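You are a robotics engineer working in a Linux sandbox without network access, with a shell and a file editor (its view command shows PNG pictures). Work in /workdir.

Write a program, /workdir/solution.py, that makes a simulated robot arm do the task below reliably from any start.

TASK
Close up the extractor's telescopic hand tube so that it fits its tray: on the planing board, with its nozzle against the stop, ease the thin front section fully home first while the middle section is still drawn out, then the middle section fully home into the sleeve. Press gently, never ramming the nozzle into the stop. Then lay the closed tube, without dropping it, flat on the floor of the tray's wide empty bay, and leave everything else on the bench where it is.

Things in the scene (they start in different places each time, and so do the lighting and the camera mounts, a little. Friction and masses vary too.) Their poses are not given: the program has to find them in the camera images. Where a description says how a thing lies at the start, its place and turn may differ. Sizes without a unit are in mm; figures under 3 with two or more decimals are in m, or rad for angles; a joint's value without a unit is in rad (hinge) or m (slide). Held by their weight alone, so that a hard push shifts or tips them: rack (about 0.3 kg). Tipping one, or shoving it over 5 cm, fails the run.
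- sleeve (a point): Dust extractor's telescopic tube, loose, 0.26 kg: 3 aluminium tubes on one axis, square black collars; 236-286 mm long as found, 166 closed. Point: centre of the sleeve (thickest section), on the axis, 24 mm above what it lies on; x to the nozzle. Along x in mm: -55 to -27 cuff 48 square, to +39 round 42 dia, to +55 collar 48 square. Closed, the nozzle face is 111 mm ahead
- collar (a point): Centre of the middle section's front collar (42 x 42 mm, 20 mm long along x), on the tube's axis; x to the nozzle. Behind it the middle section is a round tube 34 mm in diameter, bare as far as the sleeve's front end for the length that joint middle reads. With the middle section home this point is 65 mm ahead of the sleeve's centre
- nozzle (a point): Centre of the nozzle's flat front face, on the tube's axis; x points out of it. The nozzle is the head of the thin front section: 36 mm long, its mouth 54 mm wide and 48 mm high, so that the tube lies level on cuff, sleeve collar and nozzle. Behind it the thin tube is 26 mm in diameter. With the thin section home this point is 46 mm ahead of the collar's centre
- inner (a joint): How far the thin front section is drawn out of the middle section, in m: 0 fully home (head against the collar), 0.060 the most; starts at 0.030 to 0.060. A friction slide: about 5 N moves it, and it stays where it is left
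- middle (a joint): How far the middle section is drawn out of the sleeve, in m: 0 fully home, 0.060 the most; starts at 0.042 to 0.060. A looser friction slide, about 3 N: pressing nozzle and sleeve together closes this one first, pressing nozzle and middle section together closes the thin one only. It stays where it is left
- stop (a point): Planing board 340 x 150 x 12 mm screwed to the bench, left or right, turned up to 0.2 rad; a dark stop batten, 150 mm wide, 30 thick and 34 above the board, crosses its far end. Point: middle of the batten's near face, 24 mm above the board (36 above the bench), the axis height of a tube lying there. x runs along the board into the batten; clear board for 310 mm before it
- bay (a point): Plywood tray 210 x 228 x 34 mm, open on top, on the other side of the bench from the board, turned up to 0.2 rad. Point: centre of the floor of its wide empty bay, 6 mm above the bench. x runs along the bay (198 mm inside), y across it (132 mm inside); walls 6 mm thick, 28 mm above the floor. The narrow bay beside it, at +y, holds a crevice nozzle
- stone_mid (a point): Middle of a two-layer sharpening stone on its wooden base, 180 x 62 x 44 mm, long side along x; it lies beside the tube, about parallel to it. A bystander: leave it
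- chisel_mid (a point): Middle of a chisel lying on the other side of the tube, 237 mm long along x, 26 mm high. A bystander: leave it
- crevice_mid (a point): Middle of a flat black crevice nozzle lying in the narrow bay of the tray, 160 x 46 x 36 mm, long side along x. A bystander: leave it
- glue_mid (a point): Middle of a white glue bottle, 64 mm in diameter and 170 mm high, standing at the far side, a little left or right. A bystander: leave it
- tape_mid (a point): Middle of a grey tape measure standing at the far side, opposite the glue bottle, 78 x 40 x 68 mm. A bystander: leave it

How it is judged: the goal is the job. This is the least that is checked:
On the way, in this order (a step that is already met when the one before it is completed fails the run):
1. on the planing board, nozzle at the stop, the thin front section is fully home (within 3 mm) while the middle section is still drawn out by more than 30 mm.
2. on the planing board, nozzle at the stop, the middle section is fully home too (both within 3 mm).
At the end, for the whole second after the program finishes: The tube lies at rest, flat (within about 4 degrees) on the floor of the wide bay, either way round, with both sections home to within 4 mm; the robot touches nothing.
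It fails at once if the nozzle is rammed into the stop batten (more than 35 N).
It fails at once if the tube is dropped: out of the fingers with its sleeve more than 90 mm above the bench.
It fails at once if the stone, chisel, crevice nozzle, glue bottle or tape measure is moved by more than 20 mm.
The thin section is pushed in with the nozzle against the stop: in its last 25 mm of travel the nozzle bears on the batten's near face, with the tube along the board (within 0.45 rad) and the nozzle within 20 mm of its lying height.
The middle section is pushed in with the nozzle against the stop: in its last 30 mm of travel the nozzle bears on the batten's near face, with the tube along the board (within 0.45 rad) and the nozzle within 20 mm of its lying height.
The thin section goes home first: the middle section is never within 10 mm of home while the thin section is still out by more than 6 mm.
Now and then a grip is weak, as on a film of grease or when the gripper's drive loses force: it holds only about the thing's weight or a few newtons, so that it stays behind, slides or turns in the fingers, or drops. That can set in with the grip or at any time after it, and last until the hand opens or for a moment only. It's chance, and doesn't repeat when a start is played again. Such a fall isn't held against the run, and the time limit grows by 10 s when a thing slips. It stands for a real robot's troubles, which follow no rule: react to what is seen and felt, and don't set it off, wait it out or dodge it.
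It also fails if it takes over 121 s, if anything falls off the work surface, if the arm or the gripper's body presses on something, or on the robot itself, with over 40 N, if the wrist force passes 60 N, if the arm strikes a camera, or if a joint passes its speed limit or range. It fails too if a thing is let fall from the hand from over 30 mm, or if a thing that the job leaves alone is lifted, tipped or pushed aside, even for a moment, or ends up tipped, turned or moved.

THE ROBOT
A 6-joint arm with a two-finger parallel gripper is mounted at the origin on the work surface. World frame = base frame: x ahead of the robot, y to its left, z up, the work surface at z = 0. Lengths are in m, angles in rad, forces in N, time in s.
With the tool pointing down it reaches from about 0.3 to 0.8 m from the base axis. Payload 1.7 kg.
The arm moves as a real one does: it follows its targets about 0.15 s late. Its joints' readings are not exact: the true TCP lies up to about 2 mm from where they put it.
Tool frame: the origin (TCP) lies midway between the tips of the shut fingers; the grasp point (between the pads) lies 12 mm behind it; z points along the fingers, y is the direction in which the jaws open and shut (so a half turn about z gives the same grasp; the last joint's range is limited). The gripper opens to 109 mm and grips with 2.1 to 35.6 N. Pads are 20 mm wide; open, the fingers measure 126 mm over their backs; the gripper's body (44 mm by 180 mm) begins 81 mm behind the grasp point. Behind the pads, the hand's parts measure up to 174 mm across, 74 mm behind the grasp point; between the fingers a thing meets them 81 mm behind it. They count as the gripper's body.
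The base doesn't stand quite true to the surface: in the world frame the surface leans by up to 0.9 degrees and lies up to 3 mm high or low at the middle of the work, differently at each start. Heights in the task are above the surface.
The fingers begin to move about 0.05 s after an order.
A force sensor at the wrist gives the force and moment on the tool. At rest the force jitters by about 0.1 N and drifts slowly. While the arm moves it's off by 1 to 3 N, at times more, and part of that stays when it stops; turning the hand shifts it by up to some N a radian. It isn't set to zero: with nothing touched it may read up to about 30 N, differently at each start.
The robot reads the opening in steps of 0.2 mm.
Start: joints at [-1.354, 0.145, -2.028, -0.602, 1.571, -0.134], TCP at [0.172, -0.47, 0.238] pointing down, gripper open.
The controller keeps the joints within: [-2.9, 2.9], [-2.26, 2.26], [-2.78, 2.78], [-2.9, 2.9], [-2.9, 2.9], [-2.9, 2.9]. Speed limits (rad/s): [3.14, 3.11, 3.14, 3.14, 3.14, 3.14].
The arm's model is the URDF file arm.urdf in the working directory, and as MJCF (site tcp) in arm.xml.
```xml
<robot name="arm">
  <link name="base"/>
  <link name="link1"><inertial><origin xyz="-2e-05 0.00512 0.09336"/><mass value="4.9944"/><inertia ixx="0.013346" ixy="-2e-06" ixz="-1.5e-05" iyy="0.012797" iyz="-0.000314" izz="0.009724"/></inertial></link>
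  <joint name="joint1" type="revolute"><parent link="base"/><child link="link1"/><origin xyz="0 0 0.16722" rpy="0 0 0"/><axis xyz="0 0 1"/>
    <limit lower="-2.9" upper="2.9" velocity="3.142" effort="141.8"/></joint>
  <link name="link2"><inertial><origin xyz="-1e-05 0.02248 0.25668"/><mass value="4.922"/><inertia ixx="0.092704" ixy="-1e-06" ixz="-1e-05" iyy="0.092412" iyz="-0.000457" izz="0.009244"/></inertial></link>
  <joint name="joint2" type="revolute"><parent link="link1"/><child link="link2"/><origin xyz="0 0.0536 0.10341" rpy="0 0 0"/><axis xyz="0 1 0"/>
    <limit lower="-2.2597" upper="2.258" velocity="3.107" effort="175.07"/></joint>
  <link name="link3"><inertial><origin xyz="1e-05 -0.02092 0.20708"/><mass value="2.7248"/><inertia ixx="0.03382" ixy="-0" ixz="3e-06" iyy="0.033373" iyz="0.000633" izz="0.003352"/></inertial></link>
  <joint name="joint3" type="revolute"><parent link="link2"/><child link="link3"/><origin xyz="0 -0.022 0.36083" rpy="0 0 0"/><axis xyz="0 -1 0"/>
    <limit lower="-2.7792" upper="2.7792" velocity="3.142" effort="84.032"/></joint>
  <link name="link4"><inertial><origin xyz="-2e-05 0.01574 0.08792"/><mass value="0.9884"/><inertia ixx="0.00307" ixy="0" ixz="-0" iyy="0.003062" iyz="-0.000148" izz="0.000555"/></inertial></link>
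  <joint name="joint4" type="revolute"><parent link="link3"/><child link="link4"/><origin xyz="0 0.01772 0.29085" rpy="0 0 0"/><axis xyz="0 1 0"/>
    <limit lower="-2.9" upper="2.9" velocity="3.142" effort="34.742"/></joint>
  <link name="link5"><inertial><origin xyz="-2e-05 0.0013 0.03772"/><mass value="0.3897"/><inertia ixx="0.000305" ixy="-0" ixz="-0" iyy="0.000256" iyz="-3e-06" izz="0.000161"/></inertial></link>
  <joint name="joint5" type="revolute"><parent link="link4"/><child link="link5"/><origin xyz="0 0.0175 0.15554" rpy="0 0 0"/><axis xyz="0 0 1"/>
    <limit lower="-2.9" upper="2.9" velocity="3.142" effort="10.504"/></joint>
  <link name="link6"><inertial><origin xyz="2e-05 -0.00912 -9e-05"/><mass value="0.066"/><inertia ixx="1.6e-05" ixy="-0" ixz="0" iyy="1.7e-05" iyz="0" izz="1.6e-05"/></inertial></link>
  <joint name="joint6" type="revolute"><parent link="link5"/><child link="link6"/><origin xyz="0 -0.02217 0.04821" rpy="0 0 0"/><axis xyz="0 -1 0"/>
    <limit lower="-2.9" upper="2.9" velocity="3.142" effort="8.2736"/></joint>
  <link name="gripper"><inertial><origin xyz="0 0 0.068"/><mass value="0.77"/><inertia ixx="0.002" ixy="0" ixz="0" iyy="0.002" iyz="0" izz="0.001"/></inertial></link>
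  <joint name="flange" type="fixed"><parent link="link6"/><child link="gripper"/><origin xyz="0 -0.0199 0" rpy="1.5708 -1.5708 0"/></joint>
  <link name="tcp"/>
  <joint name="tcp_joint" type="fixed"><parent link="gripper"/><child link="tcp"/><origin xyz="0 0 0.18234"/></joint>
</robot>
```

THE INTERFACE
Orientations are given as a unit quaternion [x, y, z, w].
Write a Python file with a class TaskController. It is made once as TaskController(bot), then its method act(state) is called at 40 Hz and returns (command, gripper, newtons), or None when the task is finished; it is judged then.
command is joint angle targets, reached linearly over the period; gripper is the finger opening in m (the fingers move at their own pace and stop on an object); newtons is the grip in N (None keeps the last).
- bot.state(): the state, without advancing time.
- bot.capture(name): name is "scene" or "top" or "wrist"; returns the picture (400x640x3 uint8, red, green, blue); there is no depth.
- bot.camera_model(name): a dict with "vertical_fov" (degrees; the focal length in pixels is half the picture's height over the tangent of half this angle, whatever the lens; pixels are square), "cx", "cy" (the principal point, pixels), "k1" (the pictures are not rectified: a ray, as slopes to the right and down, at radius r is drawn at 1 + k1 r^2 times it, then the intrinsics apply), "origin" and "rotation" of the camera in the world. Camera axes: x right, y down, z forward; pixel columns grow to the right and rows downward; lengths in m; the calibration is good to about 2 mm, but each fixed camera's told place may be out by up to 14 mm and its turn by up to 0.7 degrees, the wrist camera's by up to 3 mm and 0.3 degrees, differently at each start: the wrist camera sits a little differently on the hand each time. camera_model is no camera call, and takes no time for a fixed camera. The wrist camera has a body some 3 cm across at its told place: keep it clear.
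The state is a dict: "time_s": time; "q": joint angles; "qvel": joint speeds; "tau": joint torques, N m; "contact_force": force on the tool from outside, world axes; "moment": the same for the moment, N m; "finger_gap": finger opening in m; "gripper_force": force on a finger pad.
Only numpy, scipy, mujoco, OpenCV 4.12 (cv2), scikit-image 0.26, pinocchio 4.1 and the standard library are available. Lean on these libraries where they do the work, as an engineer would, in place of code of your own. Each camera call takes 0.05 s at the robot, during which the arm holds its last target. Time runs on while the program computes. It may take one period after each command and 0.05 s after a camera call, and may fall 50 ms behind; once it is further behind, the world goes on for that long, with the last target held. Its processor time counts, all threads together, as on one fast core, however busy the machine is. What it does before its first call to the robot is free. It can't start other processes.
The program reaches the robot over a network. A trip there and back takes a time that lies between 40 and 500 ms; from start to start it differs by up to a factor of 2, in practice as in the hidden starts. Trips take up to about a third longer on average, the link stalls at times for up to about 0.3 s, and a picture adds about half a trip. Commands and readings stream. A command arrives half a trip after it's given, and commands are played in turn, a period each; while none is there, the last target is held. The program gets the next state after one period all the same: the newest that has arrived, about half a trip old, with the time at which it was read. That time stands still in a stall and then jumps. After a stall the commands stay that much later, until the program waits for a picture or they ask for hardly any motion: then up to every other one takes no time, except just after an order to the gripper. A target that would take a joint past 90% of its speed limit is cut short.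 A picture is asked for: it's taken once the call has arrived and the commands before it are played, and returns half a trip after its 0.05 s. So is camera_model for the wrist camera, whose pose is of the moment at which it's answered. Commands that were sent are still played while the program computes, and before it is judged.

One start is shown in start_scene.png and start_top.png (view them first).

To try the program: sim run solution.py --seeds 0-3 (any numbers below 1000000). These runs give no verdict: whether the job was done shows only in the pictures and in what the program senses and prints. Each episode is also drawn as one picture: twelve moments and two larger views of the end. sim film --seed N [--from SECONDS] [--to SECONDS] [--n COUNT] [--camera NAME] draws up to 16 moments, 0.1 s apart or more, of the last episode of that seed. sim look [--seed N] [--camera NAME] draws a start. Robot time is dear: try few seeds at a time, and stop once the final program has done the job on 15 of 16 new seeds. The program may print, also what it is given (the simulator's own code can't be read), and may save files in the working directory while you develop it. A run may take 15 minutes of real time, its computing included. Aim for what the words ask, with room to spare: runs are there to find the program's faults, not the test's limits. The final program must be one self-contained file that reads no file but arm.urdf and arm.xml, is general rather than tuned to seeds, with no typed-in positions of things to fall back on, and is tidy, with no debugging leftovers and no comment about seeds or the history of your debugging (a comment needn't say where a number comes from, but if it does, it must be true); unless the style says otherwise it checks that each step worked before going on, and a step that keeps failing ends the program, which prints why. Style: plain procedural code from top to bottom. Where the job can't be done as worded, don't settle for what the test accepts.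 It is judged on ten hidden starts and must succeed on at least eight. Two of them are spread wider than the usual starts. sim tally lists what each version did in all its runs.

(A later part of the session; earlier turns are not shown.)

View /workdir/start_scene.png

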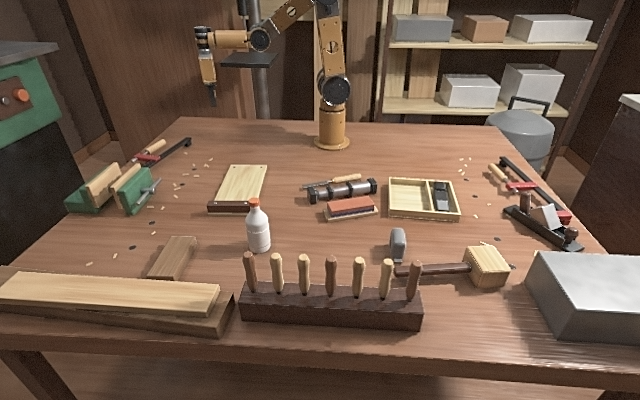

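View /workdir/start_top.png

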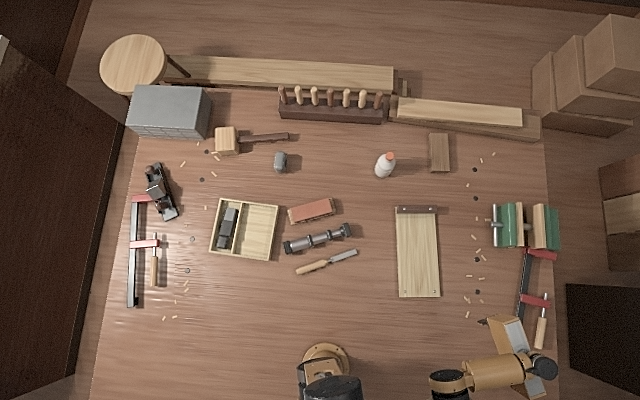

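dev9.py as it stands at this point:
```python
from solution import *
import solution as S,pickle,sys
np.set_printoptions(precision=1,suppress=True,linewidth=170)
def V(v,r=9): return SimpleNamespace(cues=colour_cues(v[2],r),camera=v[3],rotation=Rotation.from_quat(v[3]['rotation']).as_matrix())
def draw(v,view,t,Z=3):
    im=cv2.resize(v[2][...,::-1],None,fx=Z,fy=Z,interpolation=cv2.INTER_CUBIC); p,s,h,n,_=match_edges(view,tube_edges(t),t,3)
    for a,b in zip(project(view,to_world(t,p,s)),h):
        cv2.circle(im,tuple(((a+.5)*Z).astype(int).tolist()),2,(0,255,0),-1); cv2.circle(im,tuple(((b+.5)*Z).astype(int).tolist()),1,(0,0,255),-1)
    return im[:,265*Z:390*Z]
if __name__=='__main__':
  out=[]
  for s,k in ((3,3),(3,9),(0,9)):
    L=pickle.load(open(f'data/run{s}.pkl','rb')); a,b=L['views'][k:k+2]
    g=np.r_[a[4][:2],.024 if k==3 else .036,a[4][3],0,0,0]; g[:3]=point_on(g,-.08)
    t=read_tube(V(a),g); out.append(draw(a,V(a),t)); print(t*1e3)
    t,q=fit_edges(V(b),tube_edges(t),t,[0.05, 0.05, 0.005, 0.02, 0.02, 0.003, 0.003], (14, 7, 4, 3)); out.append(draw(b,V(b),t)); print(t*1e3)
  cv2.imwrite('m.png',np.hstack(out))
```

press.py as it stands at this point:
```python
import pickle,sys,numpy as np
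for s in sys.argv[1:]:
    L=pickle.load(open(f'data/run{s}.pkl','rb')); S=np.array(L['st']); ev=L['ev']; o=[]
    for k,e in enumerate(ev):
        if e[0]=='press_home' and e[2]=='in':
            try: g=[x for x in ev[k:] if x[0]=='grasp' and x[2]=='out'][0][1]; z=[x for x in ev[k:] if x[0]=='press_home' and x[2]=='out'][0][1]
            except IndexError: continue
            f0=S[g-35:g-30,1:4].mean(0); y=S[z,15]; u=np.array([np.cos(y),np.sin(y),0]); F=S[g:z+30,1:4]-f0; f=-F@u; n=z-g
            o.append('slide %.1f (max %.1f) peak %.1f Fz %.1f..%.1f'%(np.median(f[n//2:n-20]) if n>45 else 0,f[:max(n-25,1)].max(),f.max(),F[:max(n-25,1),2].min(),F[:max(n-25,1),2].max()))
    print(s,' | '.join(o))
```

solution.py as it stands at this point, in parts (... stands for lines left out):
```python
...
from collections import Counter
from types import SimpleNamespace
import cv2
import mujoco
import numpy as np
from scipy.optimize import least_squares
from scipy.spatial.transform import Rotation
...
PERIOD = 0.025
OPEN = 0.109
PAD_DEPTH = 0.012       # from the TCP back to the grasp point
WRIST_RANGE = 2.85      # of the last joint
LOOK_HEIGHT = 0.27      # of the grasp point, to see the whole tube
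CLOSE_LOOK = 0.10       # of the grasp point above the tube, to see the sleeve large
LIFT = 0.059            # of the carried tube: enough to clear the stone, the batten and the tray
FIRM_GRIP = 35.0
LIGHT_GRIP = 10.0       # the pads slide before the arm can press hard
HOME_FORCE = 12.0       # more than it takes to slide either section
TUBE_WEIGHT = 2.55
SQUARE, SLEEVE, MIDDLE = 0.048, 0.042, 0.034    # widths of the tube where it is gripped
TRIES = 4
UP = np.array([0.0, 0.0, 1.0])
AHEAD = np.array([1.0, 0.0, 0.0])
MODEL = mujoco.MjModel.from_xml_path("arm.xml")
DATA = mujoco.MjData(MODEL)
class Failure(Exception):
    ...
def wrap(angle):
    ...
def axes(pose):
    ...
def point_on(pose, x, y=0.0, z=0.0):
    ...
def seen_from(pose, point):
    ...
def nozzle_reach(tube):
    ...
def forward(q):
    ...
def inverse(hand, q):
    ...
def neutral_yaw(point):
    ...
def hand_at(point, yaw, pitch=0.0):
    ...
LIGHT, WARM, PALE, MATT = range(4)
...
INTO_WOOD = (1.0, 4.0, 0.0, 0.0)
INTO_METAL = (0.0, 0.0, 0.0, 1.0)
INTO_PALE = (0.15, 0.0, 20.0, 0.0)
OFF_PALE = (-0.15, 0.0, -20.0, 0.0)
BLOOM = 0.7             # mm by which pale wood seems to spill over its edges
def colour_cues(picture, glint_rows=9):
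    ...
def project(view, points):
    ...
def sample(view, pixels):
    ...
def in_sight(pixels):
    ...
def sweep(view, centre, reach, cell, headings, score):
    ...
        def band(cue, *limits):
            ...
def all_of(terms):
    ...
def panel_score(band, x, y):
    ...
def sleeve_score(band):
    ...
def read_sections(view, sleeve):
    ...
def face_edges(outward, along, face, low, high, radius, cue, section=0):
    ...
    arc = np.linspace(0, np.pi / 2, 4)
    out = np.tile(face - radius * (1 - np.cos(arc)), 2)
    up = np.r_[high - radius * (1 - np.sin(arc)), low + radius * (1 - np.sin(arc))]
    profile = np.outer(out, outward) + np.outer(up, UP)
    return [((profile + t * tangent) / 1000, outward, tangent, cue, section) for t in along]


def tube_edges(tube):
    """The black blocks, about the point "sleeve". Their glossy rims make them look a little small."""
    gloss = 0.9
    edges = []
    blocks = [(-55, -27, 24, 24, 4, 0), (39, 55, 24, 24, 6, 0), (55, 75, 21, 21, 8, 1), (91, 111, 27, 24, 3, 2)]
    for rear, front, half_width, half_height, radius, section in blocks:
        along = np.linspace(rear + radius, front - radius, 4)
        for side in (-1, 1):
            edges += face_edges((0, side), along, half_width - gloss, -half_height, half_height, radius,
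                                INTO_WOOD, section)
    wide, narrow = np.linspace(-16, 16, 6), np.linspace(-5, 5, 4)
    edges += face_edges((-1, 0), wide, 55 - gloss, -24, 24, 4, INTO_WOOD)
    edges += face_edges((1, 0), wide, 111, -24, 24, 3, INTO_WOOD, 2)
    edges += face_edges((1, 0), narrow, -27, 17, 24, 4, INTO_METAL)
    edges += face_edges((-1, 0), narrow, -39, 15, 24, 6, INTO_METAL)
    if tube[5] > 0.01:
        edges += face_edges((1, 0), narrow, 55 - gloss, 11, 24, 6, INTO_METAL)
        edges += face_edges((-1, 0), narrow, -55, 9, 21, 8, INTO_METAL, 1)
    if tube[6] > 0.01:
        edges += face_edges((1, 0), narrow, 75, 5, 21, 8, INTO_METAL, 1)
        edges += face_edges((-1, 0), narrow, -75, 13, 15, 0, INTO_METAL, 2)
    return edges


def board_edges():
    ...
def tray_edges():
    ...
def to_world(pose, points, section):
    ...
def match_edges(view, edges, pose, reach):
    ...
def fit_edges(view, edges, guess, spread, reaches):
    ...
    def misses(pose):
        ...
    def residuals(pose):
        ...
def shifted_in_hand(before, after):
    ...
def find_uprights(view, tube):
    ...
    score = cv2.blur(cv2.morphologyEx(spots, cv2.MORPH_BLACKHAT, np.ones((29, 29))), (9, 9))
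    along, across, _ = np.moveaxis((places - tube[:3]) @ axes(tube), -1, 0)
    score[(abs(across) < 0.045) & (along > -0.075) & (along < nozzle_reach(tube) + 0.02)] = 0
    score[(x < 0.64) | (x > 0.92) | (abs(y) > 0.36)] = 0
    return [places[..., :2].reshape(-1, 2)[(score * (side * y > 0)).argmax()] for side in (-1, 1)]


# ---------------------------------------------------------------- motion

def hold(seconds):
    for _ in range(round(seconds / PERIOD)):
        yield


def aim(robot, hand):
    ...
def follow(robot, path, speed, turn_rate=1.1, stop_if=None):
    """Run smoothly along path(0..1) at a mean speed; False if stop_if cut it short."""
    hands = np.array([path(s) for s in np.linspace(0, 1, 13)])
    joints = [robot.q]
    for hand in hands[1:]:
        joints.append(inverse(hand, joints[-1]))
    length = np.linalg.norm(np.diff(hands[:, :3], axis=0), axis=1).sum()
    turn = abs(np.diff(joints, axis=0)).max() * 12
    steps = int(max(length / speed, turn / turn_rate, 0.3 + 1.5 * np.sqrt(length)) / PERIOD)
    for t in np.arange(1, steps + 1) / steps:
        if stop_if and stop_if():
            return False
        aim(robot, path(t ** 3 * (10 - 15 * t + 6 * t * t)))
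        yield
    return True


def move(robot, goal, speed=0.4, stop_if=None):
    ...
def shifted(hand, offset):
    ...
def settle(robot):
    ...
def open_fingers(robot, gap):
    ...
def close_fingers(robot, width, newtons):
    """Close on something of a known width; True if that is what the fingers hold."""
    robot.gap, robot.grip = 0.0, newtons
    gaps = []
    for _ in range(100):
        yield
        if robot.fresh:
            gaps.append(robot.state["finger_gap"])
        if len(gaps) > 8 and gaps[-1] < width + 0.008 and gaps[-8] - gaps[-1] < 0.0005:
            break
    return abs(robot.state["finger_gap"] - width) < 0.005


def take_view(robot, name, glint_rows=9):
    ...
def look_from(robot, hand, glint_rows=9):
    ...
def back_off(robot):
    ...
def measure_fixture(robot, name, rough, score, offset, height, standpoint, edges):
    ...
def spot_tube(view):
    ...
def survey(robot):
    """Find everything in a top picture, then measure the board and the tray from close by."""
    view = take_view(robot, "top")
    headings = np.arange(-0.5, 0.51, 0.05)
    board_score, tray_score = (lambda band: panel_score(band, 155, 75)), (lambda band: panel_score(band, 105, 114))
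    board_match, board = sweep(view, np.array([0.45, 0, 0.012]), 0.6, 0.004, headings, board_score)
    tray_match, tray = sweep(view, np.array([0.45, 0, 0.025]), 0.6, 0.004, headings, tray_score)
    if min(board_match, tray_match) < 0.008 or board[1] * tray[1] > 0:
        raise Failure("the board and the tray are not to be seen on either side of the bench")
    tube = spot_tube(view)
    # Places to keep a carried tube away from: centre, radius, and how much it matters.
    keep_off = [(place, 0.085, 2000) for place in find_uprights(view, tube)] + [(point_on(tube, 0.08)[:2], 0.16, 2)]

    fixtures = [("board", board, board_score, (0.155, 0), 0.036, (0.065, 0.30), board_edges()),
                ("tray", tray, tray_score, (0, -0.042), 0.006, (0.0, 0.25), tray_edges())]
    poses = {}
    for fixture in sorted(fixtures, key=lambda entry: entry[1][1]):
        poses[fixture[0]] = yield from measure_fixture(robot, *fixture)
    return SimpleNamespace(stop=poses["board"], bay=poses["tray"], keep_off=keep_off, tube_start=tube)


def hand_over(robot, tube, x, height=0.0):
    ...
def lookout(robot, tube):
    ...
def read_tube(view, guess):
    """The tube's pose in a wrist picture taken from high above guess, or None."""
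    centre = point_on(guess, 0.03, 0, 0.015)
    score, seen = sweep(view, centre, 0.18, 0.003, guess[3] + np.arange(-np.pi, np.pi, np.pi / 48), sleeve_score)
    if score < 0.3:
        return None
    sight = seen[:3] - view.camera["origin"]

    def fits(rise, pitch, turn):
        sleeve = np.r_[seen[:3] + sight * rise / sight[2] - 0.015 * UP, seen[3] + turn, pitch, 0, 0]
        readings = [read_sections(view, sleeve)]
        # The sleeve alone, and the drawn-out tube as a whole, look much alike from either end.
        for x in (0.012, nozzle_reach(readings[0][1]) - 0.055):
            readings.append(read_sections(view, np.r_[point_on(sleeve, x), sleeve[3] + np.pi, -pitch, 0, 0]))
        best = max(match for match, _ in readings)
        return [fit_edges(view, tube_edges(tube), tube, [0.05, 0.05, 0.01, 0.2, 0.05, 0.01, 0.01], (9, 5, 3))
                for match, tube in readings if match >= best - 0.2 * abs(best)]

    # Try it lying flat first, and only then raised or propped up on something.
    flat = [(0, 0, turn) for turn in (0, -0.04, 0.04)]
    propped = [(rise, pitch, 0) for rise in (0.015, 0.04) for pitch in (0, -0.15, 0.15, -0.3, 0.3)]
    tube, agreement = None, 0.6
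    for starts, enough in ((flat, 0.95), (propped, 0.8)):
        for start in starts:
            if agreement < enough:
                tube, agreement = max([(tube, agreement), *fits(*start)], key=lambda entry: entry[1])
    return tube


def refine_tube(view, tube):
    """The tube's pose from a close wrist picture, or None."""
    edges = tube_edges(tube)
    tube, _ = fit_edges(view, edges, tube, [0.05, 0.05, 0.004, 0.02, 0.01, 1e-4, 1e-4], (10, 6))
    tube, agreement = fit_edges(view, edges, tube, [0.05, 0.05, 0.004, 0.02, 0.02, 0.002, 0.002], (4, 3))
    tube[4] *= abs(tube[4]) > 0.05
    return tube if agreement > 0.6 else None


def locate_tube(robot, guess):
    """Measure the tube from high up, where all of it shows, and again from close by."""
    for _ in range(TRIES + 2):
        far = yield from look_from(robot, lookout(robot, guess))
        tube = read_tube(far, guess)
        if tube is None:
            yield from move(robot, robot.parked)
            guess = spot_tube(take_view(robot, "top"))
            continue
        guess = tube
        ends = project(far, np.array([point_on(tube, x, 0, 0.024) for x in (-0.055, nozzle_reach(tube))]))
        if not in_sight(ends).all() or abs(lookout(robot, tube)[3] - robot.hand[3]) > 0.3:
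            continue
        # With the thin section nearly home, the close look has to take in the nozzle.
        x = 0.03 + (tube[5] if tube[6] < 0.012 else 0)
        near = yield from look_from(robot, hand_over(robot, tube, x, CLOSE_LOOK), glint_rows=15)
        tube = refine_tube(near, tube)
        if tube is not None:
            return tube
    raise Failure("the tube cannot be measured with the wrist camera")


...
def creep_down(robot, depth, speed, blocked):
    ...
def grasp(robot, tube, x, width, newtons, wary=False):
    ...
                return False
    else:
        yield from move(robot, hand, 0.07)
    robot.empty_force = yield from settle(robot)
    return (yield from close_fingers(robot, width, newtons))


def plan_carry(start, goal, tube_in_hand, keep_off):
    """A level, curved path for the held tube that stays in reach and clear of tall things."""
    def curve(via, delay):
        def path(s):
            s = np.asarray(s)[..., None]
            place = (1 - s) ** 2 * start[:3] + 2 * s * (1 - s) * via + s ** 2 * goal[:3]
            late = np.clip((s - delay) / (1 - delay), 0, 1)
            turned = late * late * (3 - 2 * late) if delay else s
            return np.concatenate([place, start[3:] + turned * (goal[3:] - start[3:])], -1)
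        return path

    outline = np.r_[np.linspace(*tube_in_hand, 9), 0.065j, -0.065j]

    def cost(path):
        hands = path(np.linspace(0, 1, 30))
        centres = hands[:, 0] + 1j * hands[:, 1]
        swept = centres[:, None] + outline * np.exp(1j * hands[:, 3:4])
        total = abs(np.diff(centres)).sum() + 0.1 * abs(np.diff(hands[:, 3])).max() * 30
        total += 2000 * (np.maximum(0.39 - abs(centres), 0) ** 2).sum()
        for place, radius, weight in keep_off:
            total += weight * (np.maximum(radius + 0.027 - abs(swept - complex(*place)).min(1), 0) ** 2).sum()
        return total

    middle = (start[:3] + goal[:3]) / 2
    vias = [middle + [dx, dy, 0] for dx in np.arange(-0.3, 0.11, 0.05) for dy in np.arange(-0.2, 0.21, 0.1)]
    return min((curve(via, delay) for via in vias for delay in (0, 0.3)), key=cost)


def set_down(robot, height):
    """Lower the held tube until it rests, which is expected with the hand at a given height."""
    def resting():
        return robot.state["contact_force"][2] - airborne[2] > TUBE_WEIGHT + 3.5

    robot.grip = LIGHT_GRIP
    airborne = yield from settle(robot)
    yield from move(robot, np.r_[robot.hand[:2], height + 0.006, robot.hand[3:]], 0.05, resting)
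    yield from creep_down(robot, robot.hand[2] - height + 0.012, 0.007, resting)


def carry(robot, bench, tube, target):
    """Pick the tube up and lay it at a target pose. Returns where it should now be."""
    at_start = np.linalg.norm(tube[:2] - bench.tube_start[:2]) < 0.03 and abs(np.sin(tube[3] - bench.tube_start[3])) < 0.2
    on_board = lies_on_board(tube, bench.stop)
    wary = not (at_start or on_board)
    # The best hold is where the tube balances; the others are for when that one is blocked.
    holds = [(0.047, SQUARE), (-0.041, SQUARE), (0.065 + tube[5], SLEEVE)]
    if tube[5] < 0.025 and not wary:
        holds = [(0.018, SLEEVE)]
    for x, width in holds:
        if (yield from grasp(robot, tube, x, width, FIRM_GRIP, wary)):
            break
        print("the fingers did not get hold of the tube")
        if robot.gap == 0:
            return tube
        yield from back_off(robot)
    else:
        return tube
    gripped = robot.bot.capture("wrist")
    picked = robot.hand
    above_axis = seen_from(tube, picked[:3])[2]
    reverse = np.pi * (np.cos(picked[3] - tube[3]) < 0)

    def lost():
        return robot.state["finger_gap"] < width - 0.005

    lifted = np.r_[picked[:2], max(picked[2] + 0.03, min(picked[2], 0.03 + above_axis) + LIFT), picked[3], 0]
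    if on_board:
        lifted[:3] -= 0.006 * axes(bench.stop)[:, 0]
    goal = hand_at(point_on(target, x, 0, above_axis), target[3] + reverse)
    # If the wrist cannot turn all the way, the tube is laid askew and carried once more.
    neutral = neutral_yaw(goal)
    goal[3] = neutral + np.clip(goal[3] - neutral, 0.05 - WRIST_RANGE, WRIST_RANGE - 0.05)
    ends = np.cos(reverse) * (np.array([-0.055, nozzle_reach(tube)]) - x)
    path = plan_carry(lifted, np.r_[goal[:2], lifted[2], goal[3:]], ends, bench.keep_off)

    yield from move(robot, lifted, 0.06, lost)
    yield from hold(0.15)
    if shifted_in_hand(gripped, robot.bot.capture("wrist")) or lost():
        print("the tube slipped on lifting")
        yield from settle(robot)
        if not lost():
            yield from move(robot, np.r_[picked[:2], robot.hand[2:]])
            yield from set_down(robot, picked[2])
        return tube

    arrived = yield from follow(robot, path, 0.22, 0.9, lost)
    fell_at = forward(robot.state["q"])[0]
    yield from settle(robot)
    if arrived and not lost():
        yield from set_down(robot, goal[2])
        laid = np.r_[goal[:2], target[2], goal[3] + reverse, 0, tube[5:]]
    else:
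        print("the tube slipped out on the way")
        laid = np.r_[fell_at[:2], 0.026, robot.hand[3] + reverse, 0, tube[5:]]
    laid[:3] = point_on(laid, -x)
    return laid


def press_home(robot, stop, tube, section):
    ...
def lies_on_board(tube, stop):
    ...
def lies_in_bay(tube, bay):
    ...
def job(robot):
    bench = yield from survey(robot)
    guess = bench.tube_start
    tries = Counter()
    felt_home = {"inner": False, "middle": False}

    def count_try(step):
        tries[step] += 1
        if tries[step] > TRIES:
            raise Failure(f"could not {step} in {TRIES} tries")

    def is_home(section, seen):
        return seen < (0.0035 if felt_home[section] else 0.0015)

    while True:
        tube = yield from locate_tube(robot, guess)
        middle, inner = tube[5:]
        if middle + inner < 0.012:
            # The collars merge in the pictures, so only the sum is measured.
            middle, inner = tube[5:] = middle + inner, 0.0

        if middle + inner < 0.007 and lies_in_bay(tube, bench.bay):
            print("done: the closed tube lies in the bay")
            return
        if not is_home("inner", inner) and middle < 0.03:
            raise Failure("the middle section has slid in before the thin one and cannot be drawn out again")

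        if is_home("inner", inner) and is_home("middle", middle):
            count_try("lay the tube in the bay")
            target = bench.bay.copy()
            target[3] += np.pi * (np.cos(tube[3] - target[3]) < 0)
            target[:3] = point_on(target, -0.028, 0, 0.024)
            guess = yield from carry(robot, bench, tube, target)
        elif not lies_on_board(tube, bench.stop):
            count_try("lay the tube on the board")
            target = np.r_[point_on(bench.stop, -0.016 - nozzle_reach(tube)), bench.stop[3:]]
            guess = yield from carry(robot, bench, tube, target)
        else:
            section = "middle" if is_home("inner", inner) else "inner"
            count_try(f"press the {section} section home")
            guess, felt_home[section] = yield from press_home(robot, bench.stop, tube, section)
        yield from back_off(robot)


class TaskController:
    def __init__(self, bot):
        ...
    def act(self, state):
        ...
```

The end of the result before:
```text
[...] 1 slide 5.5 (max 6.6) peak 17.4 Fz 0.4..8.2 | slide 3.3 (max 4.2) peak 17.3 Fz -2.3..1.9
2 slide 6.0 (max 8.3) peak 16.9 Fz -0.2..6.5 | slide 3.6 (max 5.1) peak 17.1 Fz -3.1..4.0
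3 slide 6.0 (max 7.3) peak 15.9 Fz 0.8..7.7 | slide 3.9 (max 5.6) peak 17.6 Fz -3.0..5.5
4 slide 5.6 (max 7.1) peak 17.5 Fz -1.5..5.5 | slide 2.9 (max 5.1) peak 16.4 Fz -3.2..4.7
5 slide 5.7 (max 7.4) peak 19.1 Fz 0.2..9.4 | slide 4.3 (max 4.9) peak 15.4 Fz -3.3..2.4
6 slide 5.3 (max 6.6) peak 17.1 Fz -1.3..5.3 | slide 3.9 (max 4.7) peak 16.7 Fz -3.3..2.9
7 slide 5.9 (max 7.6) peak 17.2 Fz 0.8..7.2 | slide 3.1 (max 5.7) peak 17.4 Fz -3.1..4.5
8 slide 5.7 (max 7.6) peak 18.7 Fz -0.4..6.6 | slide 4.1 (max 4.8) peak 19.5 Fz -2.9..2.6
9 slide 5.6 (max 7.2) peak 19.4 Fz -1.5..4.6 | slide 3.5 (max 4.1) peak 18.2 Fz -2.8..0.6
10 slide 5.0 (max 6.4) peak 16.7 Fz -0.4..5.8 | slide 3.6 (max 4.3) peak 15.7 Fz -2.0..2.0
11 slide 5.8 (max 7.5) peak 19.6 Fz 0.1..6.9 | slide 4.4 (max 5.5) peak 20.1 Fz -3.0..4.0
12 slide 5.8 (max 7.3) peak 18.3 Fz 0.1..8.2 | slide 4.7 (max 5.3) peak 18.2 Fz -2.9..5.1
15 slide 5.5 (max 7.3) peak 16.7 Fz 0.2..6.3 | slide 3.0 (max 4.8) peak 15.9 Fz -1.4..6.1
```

```bash
cd /workdir; python3 - <<'E'
s=open('solution.py').read()
def rep(a,b):
    global s
    assert a in s,a
    s=s.replace(a,b)
def between(a,b,new):
    global s
    i=s.index(a); j=s.index(b,i); s=s[:i]+new+s[j:]
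# roll
rep("def tube_edges(tube):","def tube_edges(tube, roll=0.0):")
rep('''INTO_METAL, 2)
    return edges
''','''INTO_METAL, 2)
    turn = Rotation.from_euler("x", roll).as_matrix()
    return [(profile @ turn.T, outward, turn @ tangent if tangent[1] else tangent, *rest)
            for profile, outward, tangent, *rest in edges]
''')
rep("turn @ tangent if tangent[1] else tangent","turn @ tangent")
rep('''    tube, agreement = None, 0.6
''','''    tube, agreement = None, 0.55
''')
between("def refine_tube","def locate_tube",'''def refine_tube(view, rough):
    """The tube's pose from a close wrist picture, or None."""
    best, best_agreement = None, 0.55
    for roll in (0, -0.2, 0.2, -0.4, 0.4, -0.7, 0.7):
        # A tube that is propped up is known less well, and may have rolled.
        slack = 1 if roll == 0 else 4
        edges = tube_edges(rough, roll)
        tube, _ = fit_edges(view, edges, rough, [0.05, 0.05, 0.004 * slack, 0.02, 0.01 * slack, 1e-4, 1e-4], (10, 6))
        tube, agreement = fit_edges(view, edges, tube, [0.05, 0.05, 0.004, 0.02, 0.02, 0.002, 0.002], (4, 3))
        if agreement > best_agreement:
            tube[4] *= abs(tube[4]) > 0.05
            best, best_agreement = tube, agreement
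        if best_agreement > 0.78:
            break
    return best


''')
rep('''    """Close on something of a known width; True if that is what the fingers hold."""''','''    """Close on something of a known width; True if they hold that, square on or cornerwise."""''')
rep("gaps[-1] < width + 0.008 and","gaps[-1] < width + 0.018 and")
rep('''return abs(robot.state["finger_gap"] - width) < 0.005''','''return -0.005 < robot.state["finger_gap"] - width < (0.018 if width == SQUARE else 0.005)''')
# path
rep('''    length = np.linalg.norm(np.diff(hands[:, :3], axis=0), axis=1).sum()
''','''    length = np.linalg.norm(np.diff(hands[:, :3], axis=0), axis=1).max() * 12
''')
between("def plan_carry","def set_down",'''def plan_carry(start, goal, tube_ends, bench):
    """A level, curved path for the held tube: in reach, clear of tall things, over few others."""
    def curve(leave, arrive, delay):
        def path(s):
            s = np.asarray(s)[..., None]
            place = ((1 - s) ** 3 * start[:3] + 3 * s * (1 - s) ** 2 * (start[:3] + leave)
                     + 3 * s ** 2 * (1 - s) * (goal[:3] + arrive) + s ** 3 * goal[:3])
            late = np.clip((s - delay) / (1 - delay), 0, 1)
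            turned = late * late * (3 - 2 * late) if delay else s
            return np.concatenate([place, start[3:] + turned * (goal[3:] - start[3:])], -1)
        return path

    # Places on the bench are complex numbers here.
    outline = np.r_[np.linspace(*tube_ends, 9), 0.065j, -0.065j]
    tall, low = (np.array([complex(*place[:2]) for place in places]) for places in (bench.tall, bench.low))

    def cost(path):
        hands = path(np.linspace(0, 1, 30))
        centres = hands[:, 0] + 1j * hands[:, 1]
        swept = (centres[:, None] + outline * np.exp(1j * hands[:, 3:4]))[..., None]
        effort = 30 * max(abs(np.diff(centres)).max(), 0.25 * abs(np.diff(hands[:, 3])).max())
        cramped = (np.maximum(0.39 - abs(centres), 0) ** 2 + np.maximum(abs(centres) - 0.74, 0) ** 2).sum()
        near_tall = (np.maximum(0.112 - abs(swept - tall).min(1), 0) ** 2).sum()
        over_low = (np.clip((0.09 - abs(swept[:, :9] - low).min(1)) / 0.04, 0, 1) * bench.low_weights).max(1).mean()
        return effort + 2000 * (cramped + near_tall) + 4 * over_low

    third = (goal[:3] - start[:3]) / 3
    swerves = [[size * np.cos(a), size * np.sin(a), 0] for size in (0.12, 0.28) for a in np.arange(8) * np.pi / 4]
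    return min((curve(leave, arrive, delay) for leave in [third, *swerves] for arrive in [-third, *swerves]
                for delay in (0, 0.3)), key=cost)


''')
rep("ends, bench.keep_off)","ends, bench)")
rep("path, 0.22, 0.9, lost","path, 0.26, 0.9, lost")
between("    # Places to keep a carried","    fixtures = [",'''    tall = find_uprights(view, tube)
    chisel, stone = find_neighbours(view, tube)

''')
rep('''    return SimpleNamespace(stop=poses["board"], bay=poses["tray"], keep_off=keep_off, tube_start=tube)''','''    crevice = [point_on(poses["tray"], x, 0.11) for x in (-0.06, 0, 0.06)]
    # The heavy stone would mind a falling tube less than the other low things.
    return SimpleNamespace(stop=poses["board"], bay=poses["tray"], tube_start=tube, tall=tall,
                           low=chisel + crevice + stone, low_weights=[1] * len(chisel + crevice) + [0.4] * len(stone))''')
rep('''# ---------------------------------------------------------------- motion''','''def find_neighbours(view, tube):
    """Rough rows of points along the chisel and along the red stone, which flank the tube."""
    rows = [[point_on(tube, x, side * 0.1) for x in np.linspace(-0.02, 0.18, 5)] for side in (-1, 1)]
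    paleness = sample(view, project(view, np.array(rows)))[..., PALE].mean(1)
    return rows[paleness.argmax()], rows[1 - paleness.argmax()]


# ---------------------------------------------------------------- motion''')
rep('''    felt_home = {"inner": False, "middle": False}
''','''    felt_home = Counter()
''')
rep('''        return seen < (0.0035 if felt_home[section] else 0.0015)''','''        """Seen to be home, after a press that met the end of the travel or after two that slid."""
        return seen < 0.0035 and (felt_home[section] or tries[f"press the {section} section home"] > 1)''')
rep('''        middle, inner = tube[5:]
        if middle + inner < 0.012:
            # The collars merge in the pictures, so only the sum is measured.
            middle, inner = tube[5:] = middle + inner, 0.0
''','''        if tube[5:].sum() < 0.012:
            # The collars merge in the pictures, so only the sum is measured.
            tube[5:] = tube[5:].sum(), 0.0
        middle, inner = tube[5:] = np.maximum(tube[5:], 0.0)
''')
open('solution.py','w').write(s)
E
sed -i 's/speed!=0.22/speed!=0.26/' drop_t.py
cat > dev13.py <<'E'
from dev9 import *
import time
L=pickle.load(open('data/run12.pkl','rb')); vs=L['views']
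for k in (16,18,22,24):
    a,b=vs[k:k+2]; g=np.r_[a[4][:2],.03,a[4][3],0,0,0]; g[:3]=point_on(g,-.06); t=read_tube(V(a),g); t0=time.time();u=refine_tube(V(b,15),t); print(t*1e3,None if u is None else u*1e3,time.time()-t0)
out=[]
for s in (0,1,2,3,4,5,6,7,8,9,10,11,12,15):
    L=pickle.load(open(f'data/run{s}.pkl','rb')); v=V(L['views'][0]); im=L['views'][0][2][...,::-1].copy()
    t=spot_tube(v); hs=np.arange(-.5,.51,.05)
    b=sweep(v,np.array([.45,0,.012]),.6,.004,hs,lambda band: panel_score(band, 155, 75))[1]; b[:3]=point_on(b,.155,0,.024)
    y=sweep(v,np.array([.45,0,.025]),.6,.004,hs,lambda band: panel_score(band, 105, 114))[1]; y[:3]=point_on(y,0,-.042)
    c,st=find_neighbours(v,t); cr=[point_on(y,x,.11) for x in (-.06,0,.06)]
    B=SimpleNamespace(tall=find_uprights(v,t),low=c+cr+st,low_weights=[1]*8+[.4]*5)
    for p in c+cr: cv2.circle(im,tuple(project(v,p).astype(int).tolist()),2,(0,0,255),-1)
    rev=np.pi*(abs(wrap(t[3]-neutral_yaw(t)))>2.7)
    for h0,h1,e,col in ((hand_at(point_on(t,.047),t[3]+rev),hand_at(point_on(b,-.18),b[3]+rev),np.cos(rev)*np.array([-.102,.164]),(0,255,0)),(hand_at(point_on(b,-.1),b[3]),hand_at(point_on(y,-.01),y[3]),[-.073,.093],(255,200,0))):
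        t0=time.time(); P=plan_carry(h0,h1,e,B); dt=time.time()-t0
        for h in P(np.linspace(0,1,12)): cv2.line(im,*[tuple(project(v,point_on(h,x)).astype(int).tolist()) for x in e],col)
    out.append(cv2.resize(im[120:340,170:500],None,fx=1.5,fy=1.5))
print(dt); out+=[out[0]*0]*2
cv2.imwrite('m.png',np.vstack([np.hstack(out[i*4:i*4+4]) for i in range(4)]))
E
python3 dev13.py
```

View /workdir/m.png

```text
[ 422.4 -323.8   42.9  838.8  141.3   -2.9   -3. ] [ 416.4 -325.1   34.1  821.4  120.6   -3.1   -3.2] 0.42587995529174805
[ 426.7 -319.8   54.2  878.8 -202.9    2.4    2.2] [ 423.2 -317.1   53.1  856.4 -226.8    2.     1.8] 0.4360830783843994
[ 424.9 -320.6   46.1  875.6 -193.    -0.8   -0.5] [ 423.7 -317.1   55.6  859.5 -236.7   -1.3   -1.1] 0.4595482349395752
[ 427.7 -318.8   55.2  887.2 -253.7   -6.7   -6.9] [ 421.3 -320.8   44.6  870.8 -186.5   -7.2   -7.4] 0.5026588439941406
0.05638313293457031
```

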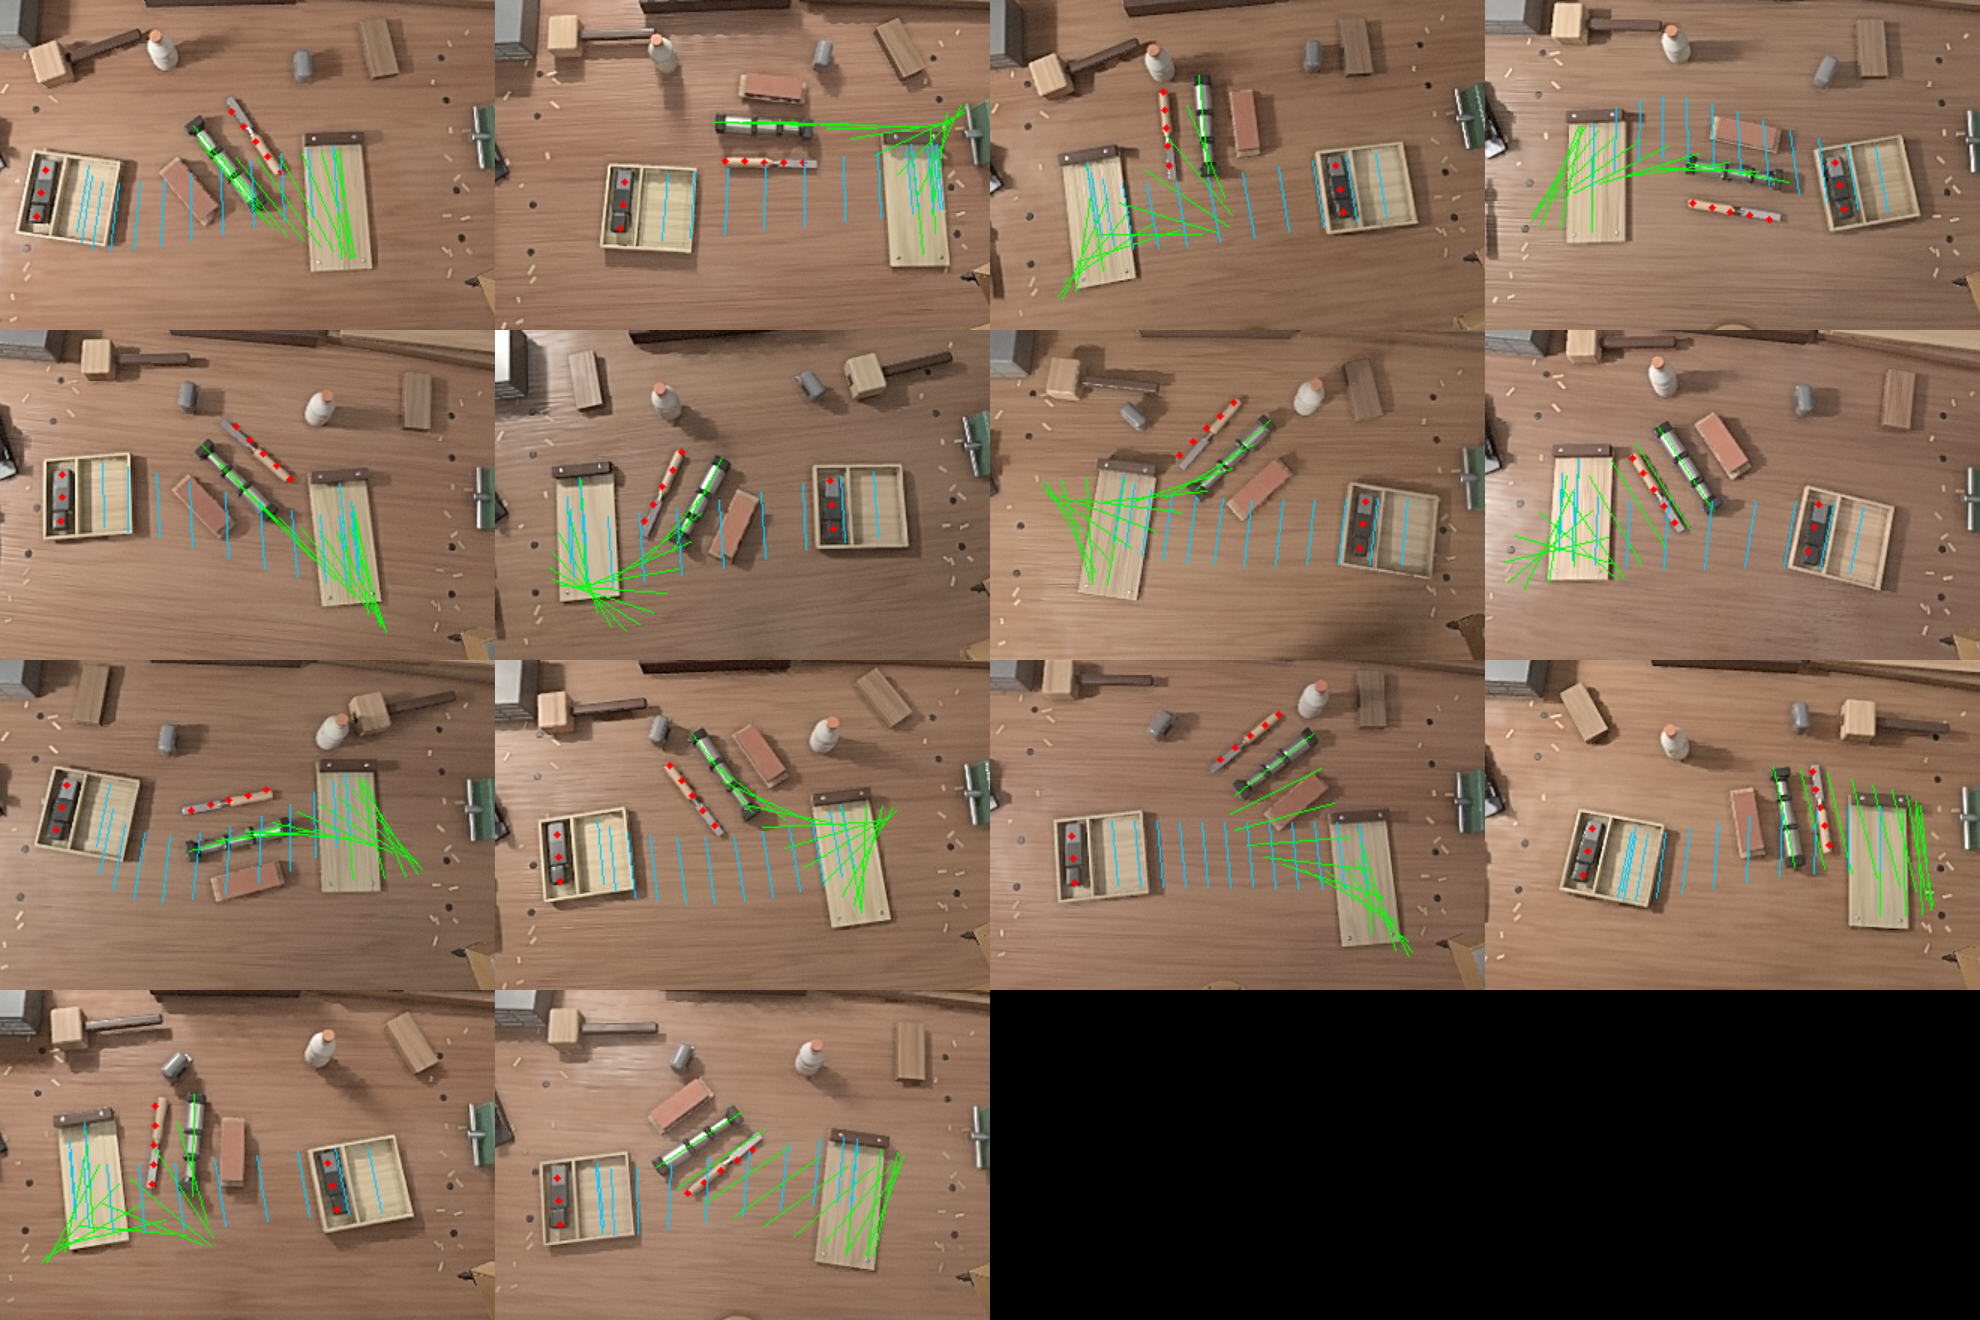

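```bash
cd /workdir; python3 - <<'E'
s=open('solution.py').read()
def rep(a,b):
    global s
    assert a in s,a
    s=s.replace(a,b)
def between(a,b,new):
    global s
    i=s.index(a); j=s.index(b,i); s=s[:i]+new+s[j:]
rep('''        near_tall = (''','''        # Tools crowd the bench's edges, so go no further out than the two ends of the path need.
        for extent, free in ((swept.real, 0.78), (abs(swept.imag), 0.48)):
            cramped += (np.maximum(extent.max(1) - max(free, extent[[0, -1]].max()), 0) ** 2).sum()
        near_tall = (''')
rep("return effort + 2000 * (cramped + near_tall) + 4 * over_low","return effort * (1 + 6 * over_low) + 2000 * (cramped + near_tall)")
between("    def fits(rise","def refine_tube",'''    def fits(rise=0.0, turn=0.0, pitch=0.0, roll=0.0):
        sleeve = np.r_[seen[:3] + sight * rise / sight[2] - 0.015 * UP, seen[3] + turn, pitch, 0, 0]
        readings = [read_sections(view, sleeve)]
        # The sleeve alone, and the drawn-out tube as a whole, look much alike from either end.
        for x in (0.012, nozzle_reach(readings[0][1]) - 0.055):
            readings.append(read_sections(view, np.r_[point_on(sleeve, x), sleeve[3] + np.pi, -pitch, 0, 0]))
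        best = max(match for match, _ in readings)
        return [fit_edges(view, tube_edges(tube, roll), tube, [0.05, 0.05, 0.01, 0.2, 0.05, 0.01, 0.01], (9, 5, 3))
                for match, tube in readings if match >= best - 0.2 * abs(best)]

    def best_of(candidates):
        return max(candidates, key=lambda entry: entry[1])

    tube, agreement = best_of(fits())
    if agreement < 0.95:
        tube, agreement = best_of([(tube, agreement), *fits(turn=-0.04), *fits(turn=0.04)])
    if agreement < 0.8:
        # It does not lie flat: try it raised or propped up on something.
        propped = [fit for rise in (0.01, 0.035) for pitch in (-0.22, 0, 0.22) for roll in (-0.3, 0, 0.3)
                   for fit in fits(rise, 0, pitch, roll)]
        tube, agreement = best_of([(tube, agreement), *propped])
    return tube if agreement > 0.55 else None


''')
open('solution.py','w').write(s)
E
sed -i 's/for k in (16,18,22,24)/for k in (16,18,22,24,26,28,30)/' dev13.py; OMP_NUM_THREADS=1 python3 dev13.py
```

View /workdir/m.png

```text
[ 419.1 -321.5   37.2  852.6  -28.4   -2.6   -2.8] [ 415.9 -326.2   31.1  847.   -87.3   -2.3   -2.6] 0.28804588317871094
[ 421.7 -320.8   44.3  853.5 -177.9   -5.    -4.6] [ 420.8 -318.3   48.   848.2 -199.6   -5.    -4.7] 0.23238253593444824
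[ 419.4 -320.4   37.5  865.4  -25.4    0.    -0.2] [ 417.8 -323.8   37.3  840.4 -112.1    0.    -0.3] 0.46149635314941406
[ 420.3 -323.2   36.5  862.   -27.1   -2.8   -3. ] [ 415.1 -327.3   26.8  856.1  -73.8   -2.8   -3. ] 0.25797462463378906
[ 420.4 -323.3   36.9  861.2  -27.3   -4.1   -4.3] [ 416.4 -326.2   30.3  854.1  -96.5   -3.6   -3.8] 0.2184431552886963
[ 420.5 -323.1   37.5  858.7  -30.7   -4.1   -4.4] [ 416.6 -325.9   30.1  853.8  -94.4   -3.8   -4. ] 0.2913644313812256
[ 420.3 -323.1   37.1  861.8  -29.3   -4.2   -4.3] [ 416.4 -326.2   29.8  854.3  -93.9   -3.7   -3.9] 0.28734874725341797
0.11438751220703125
```

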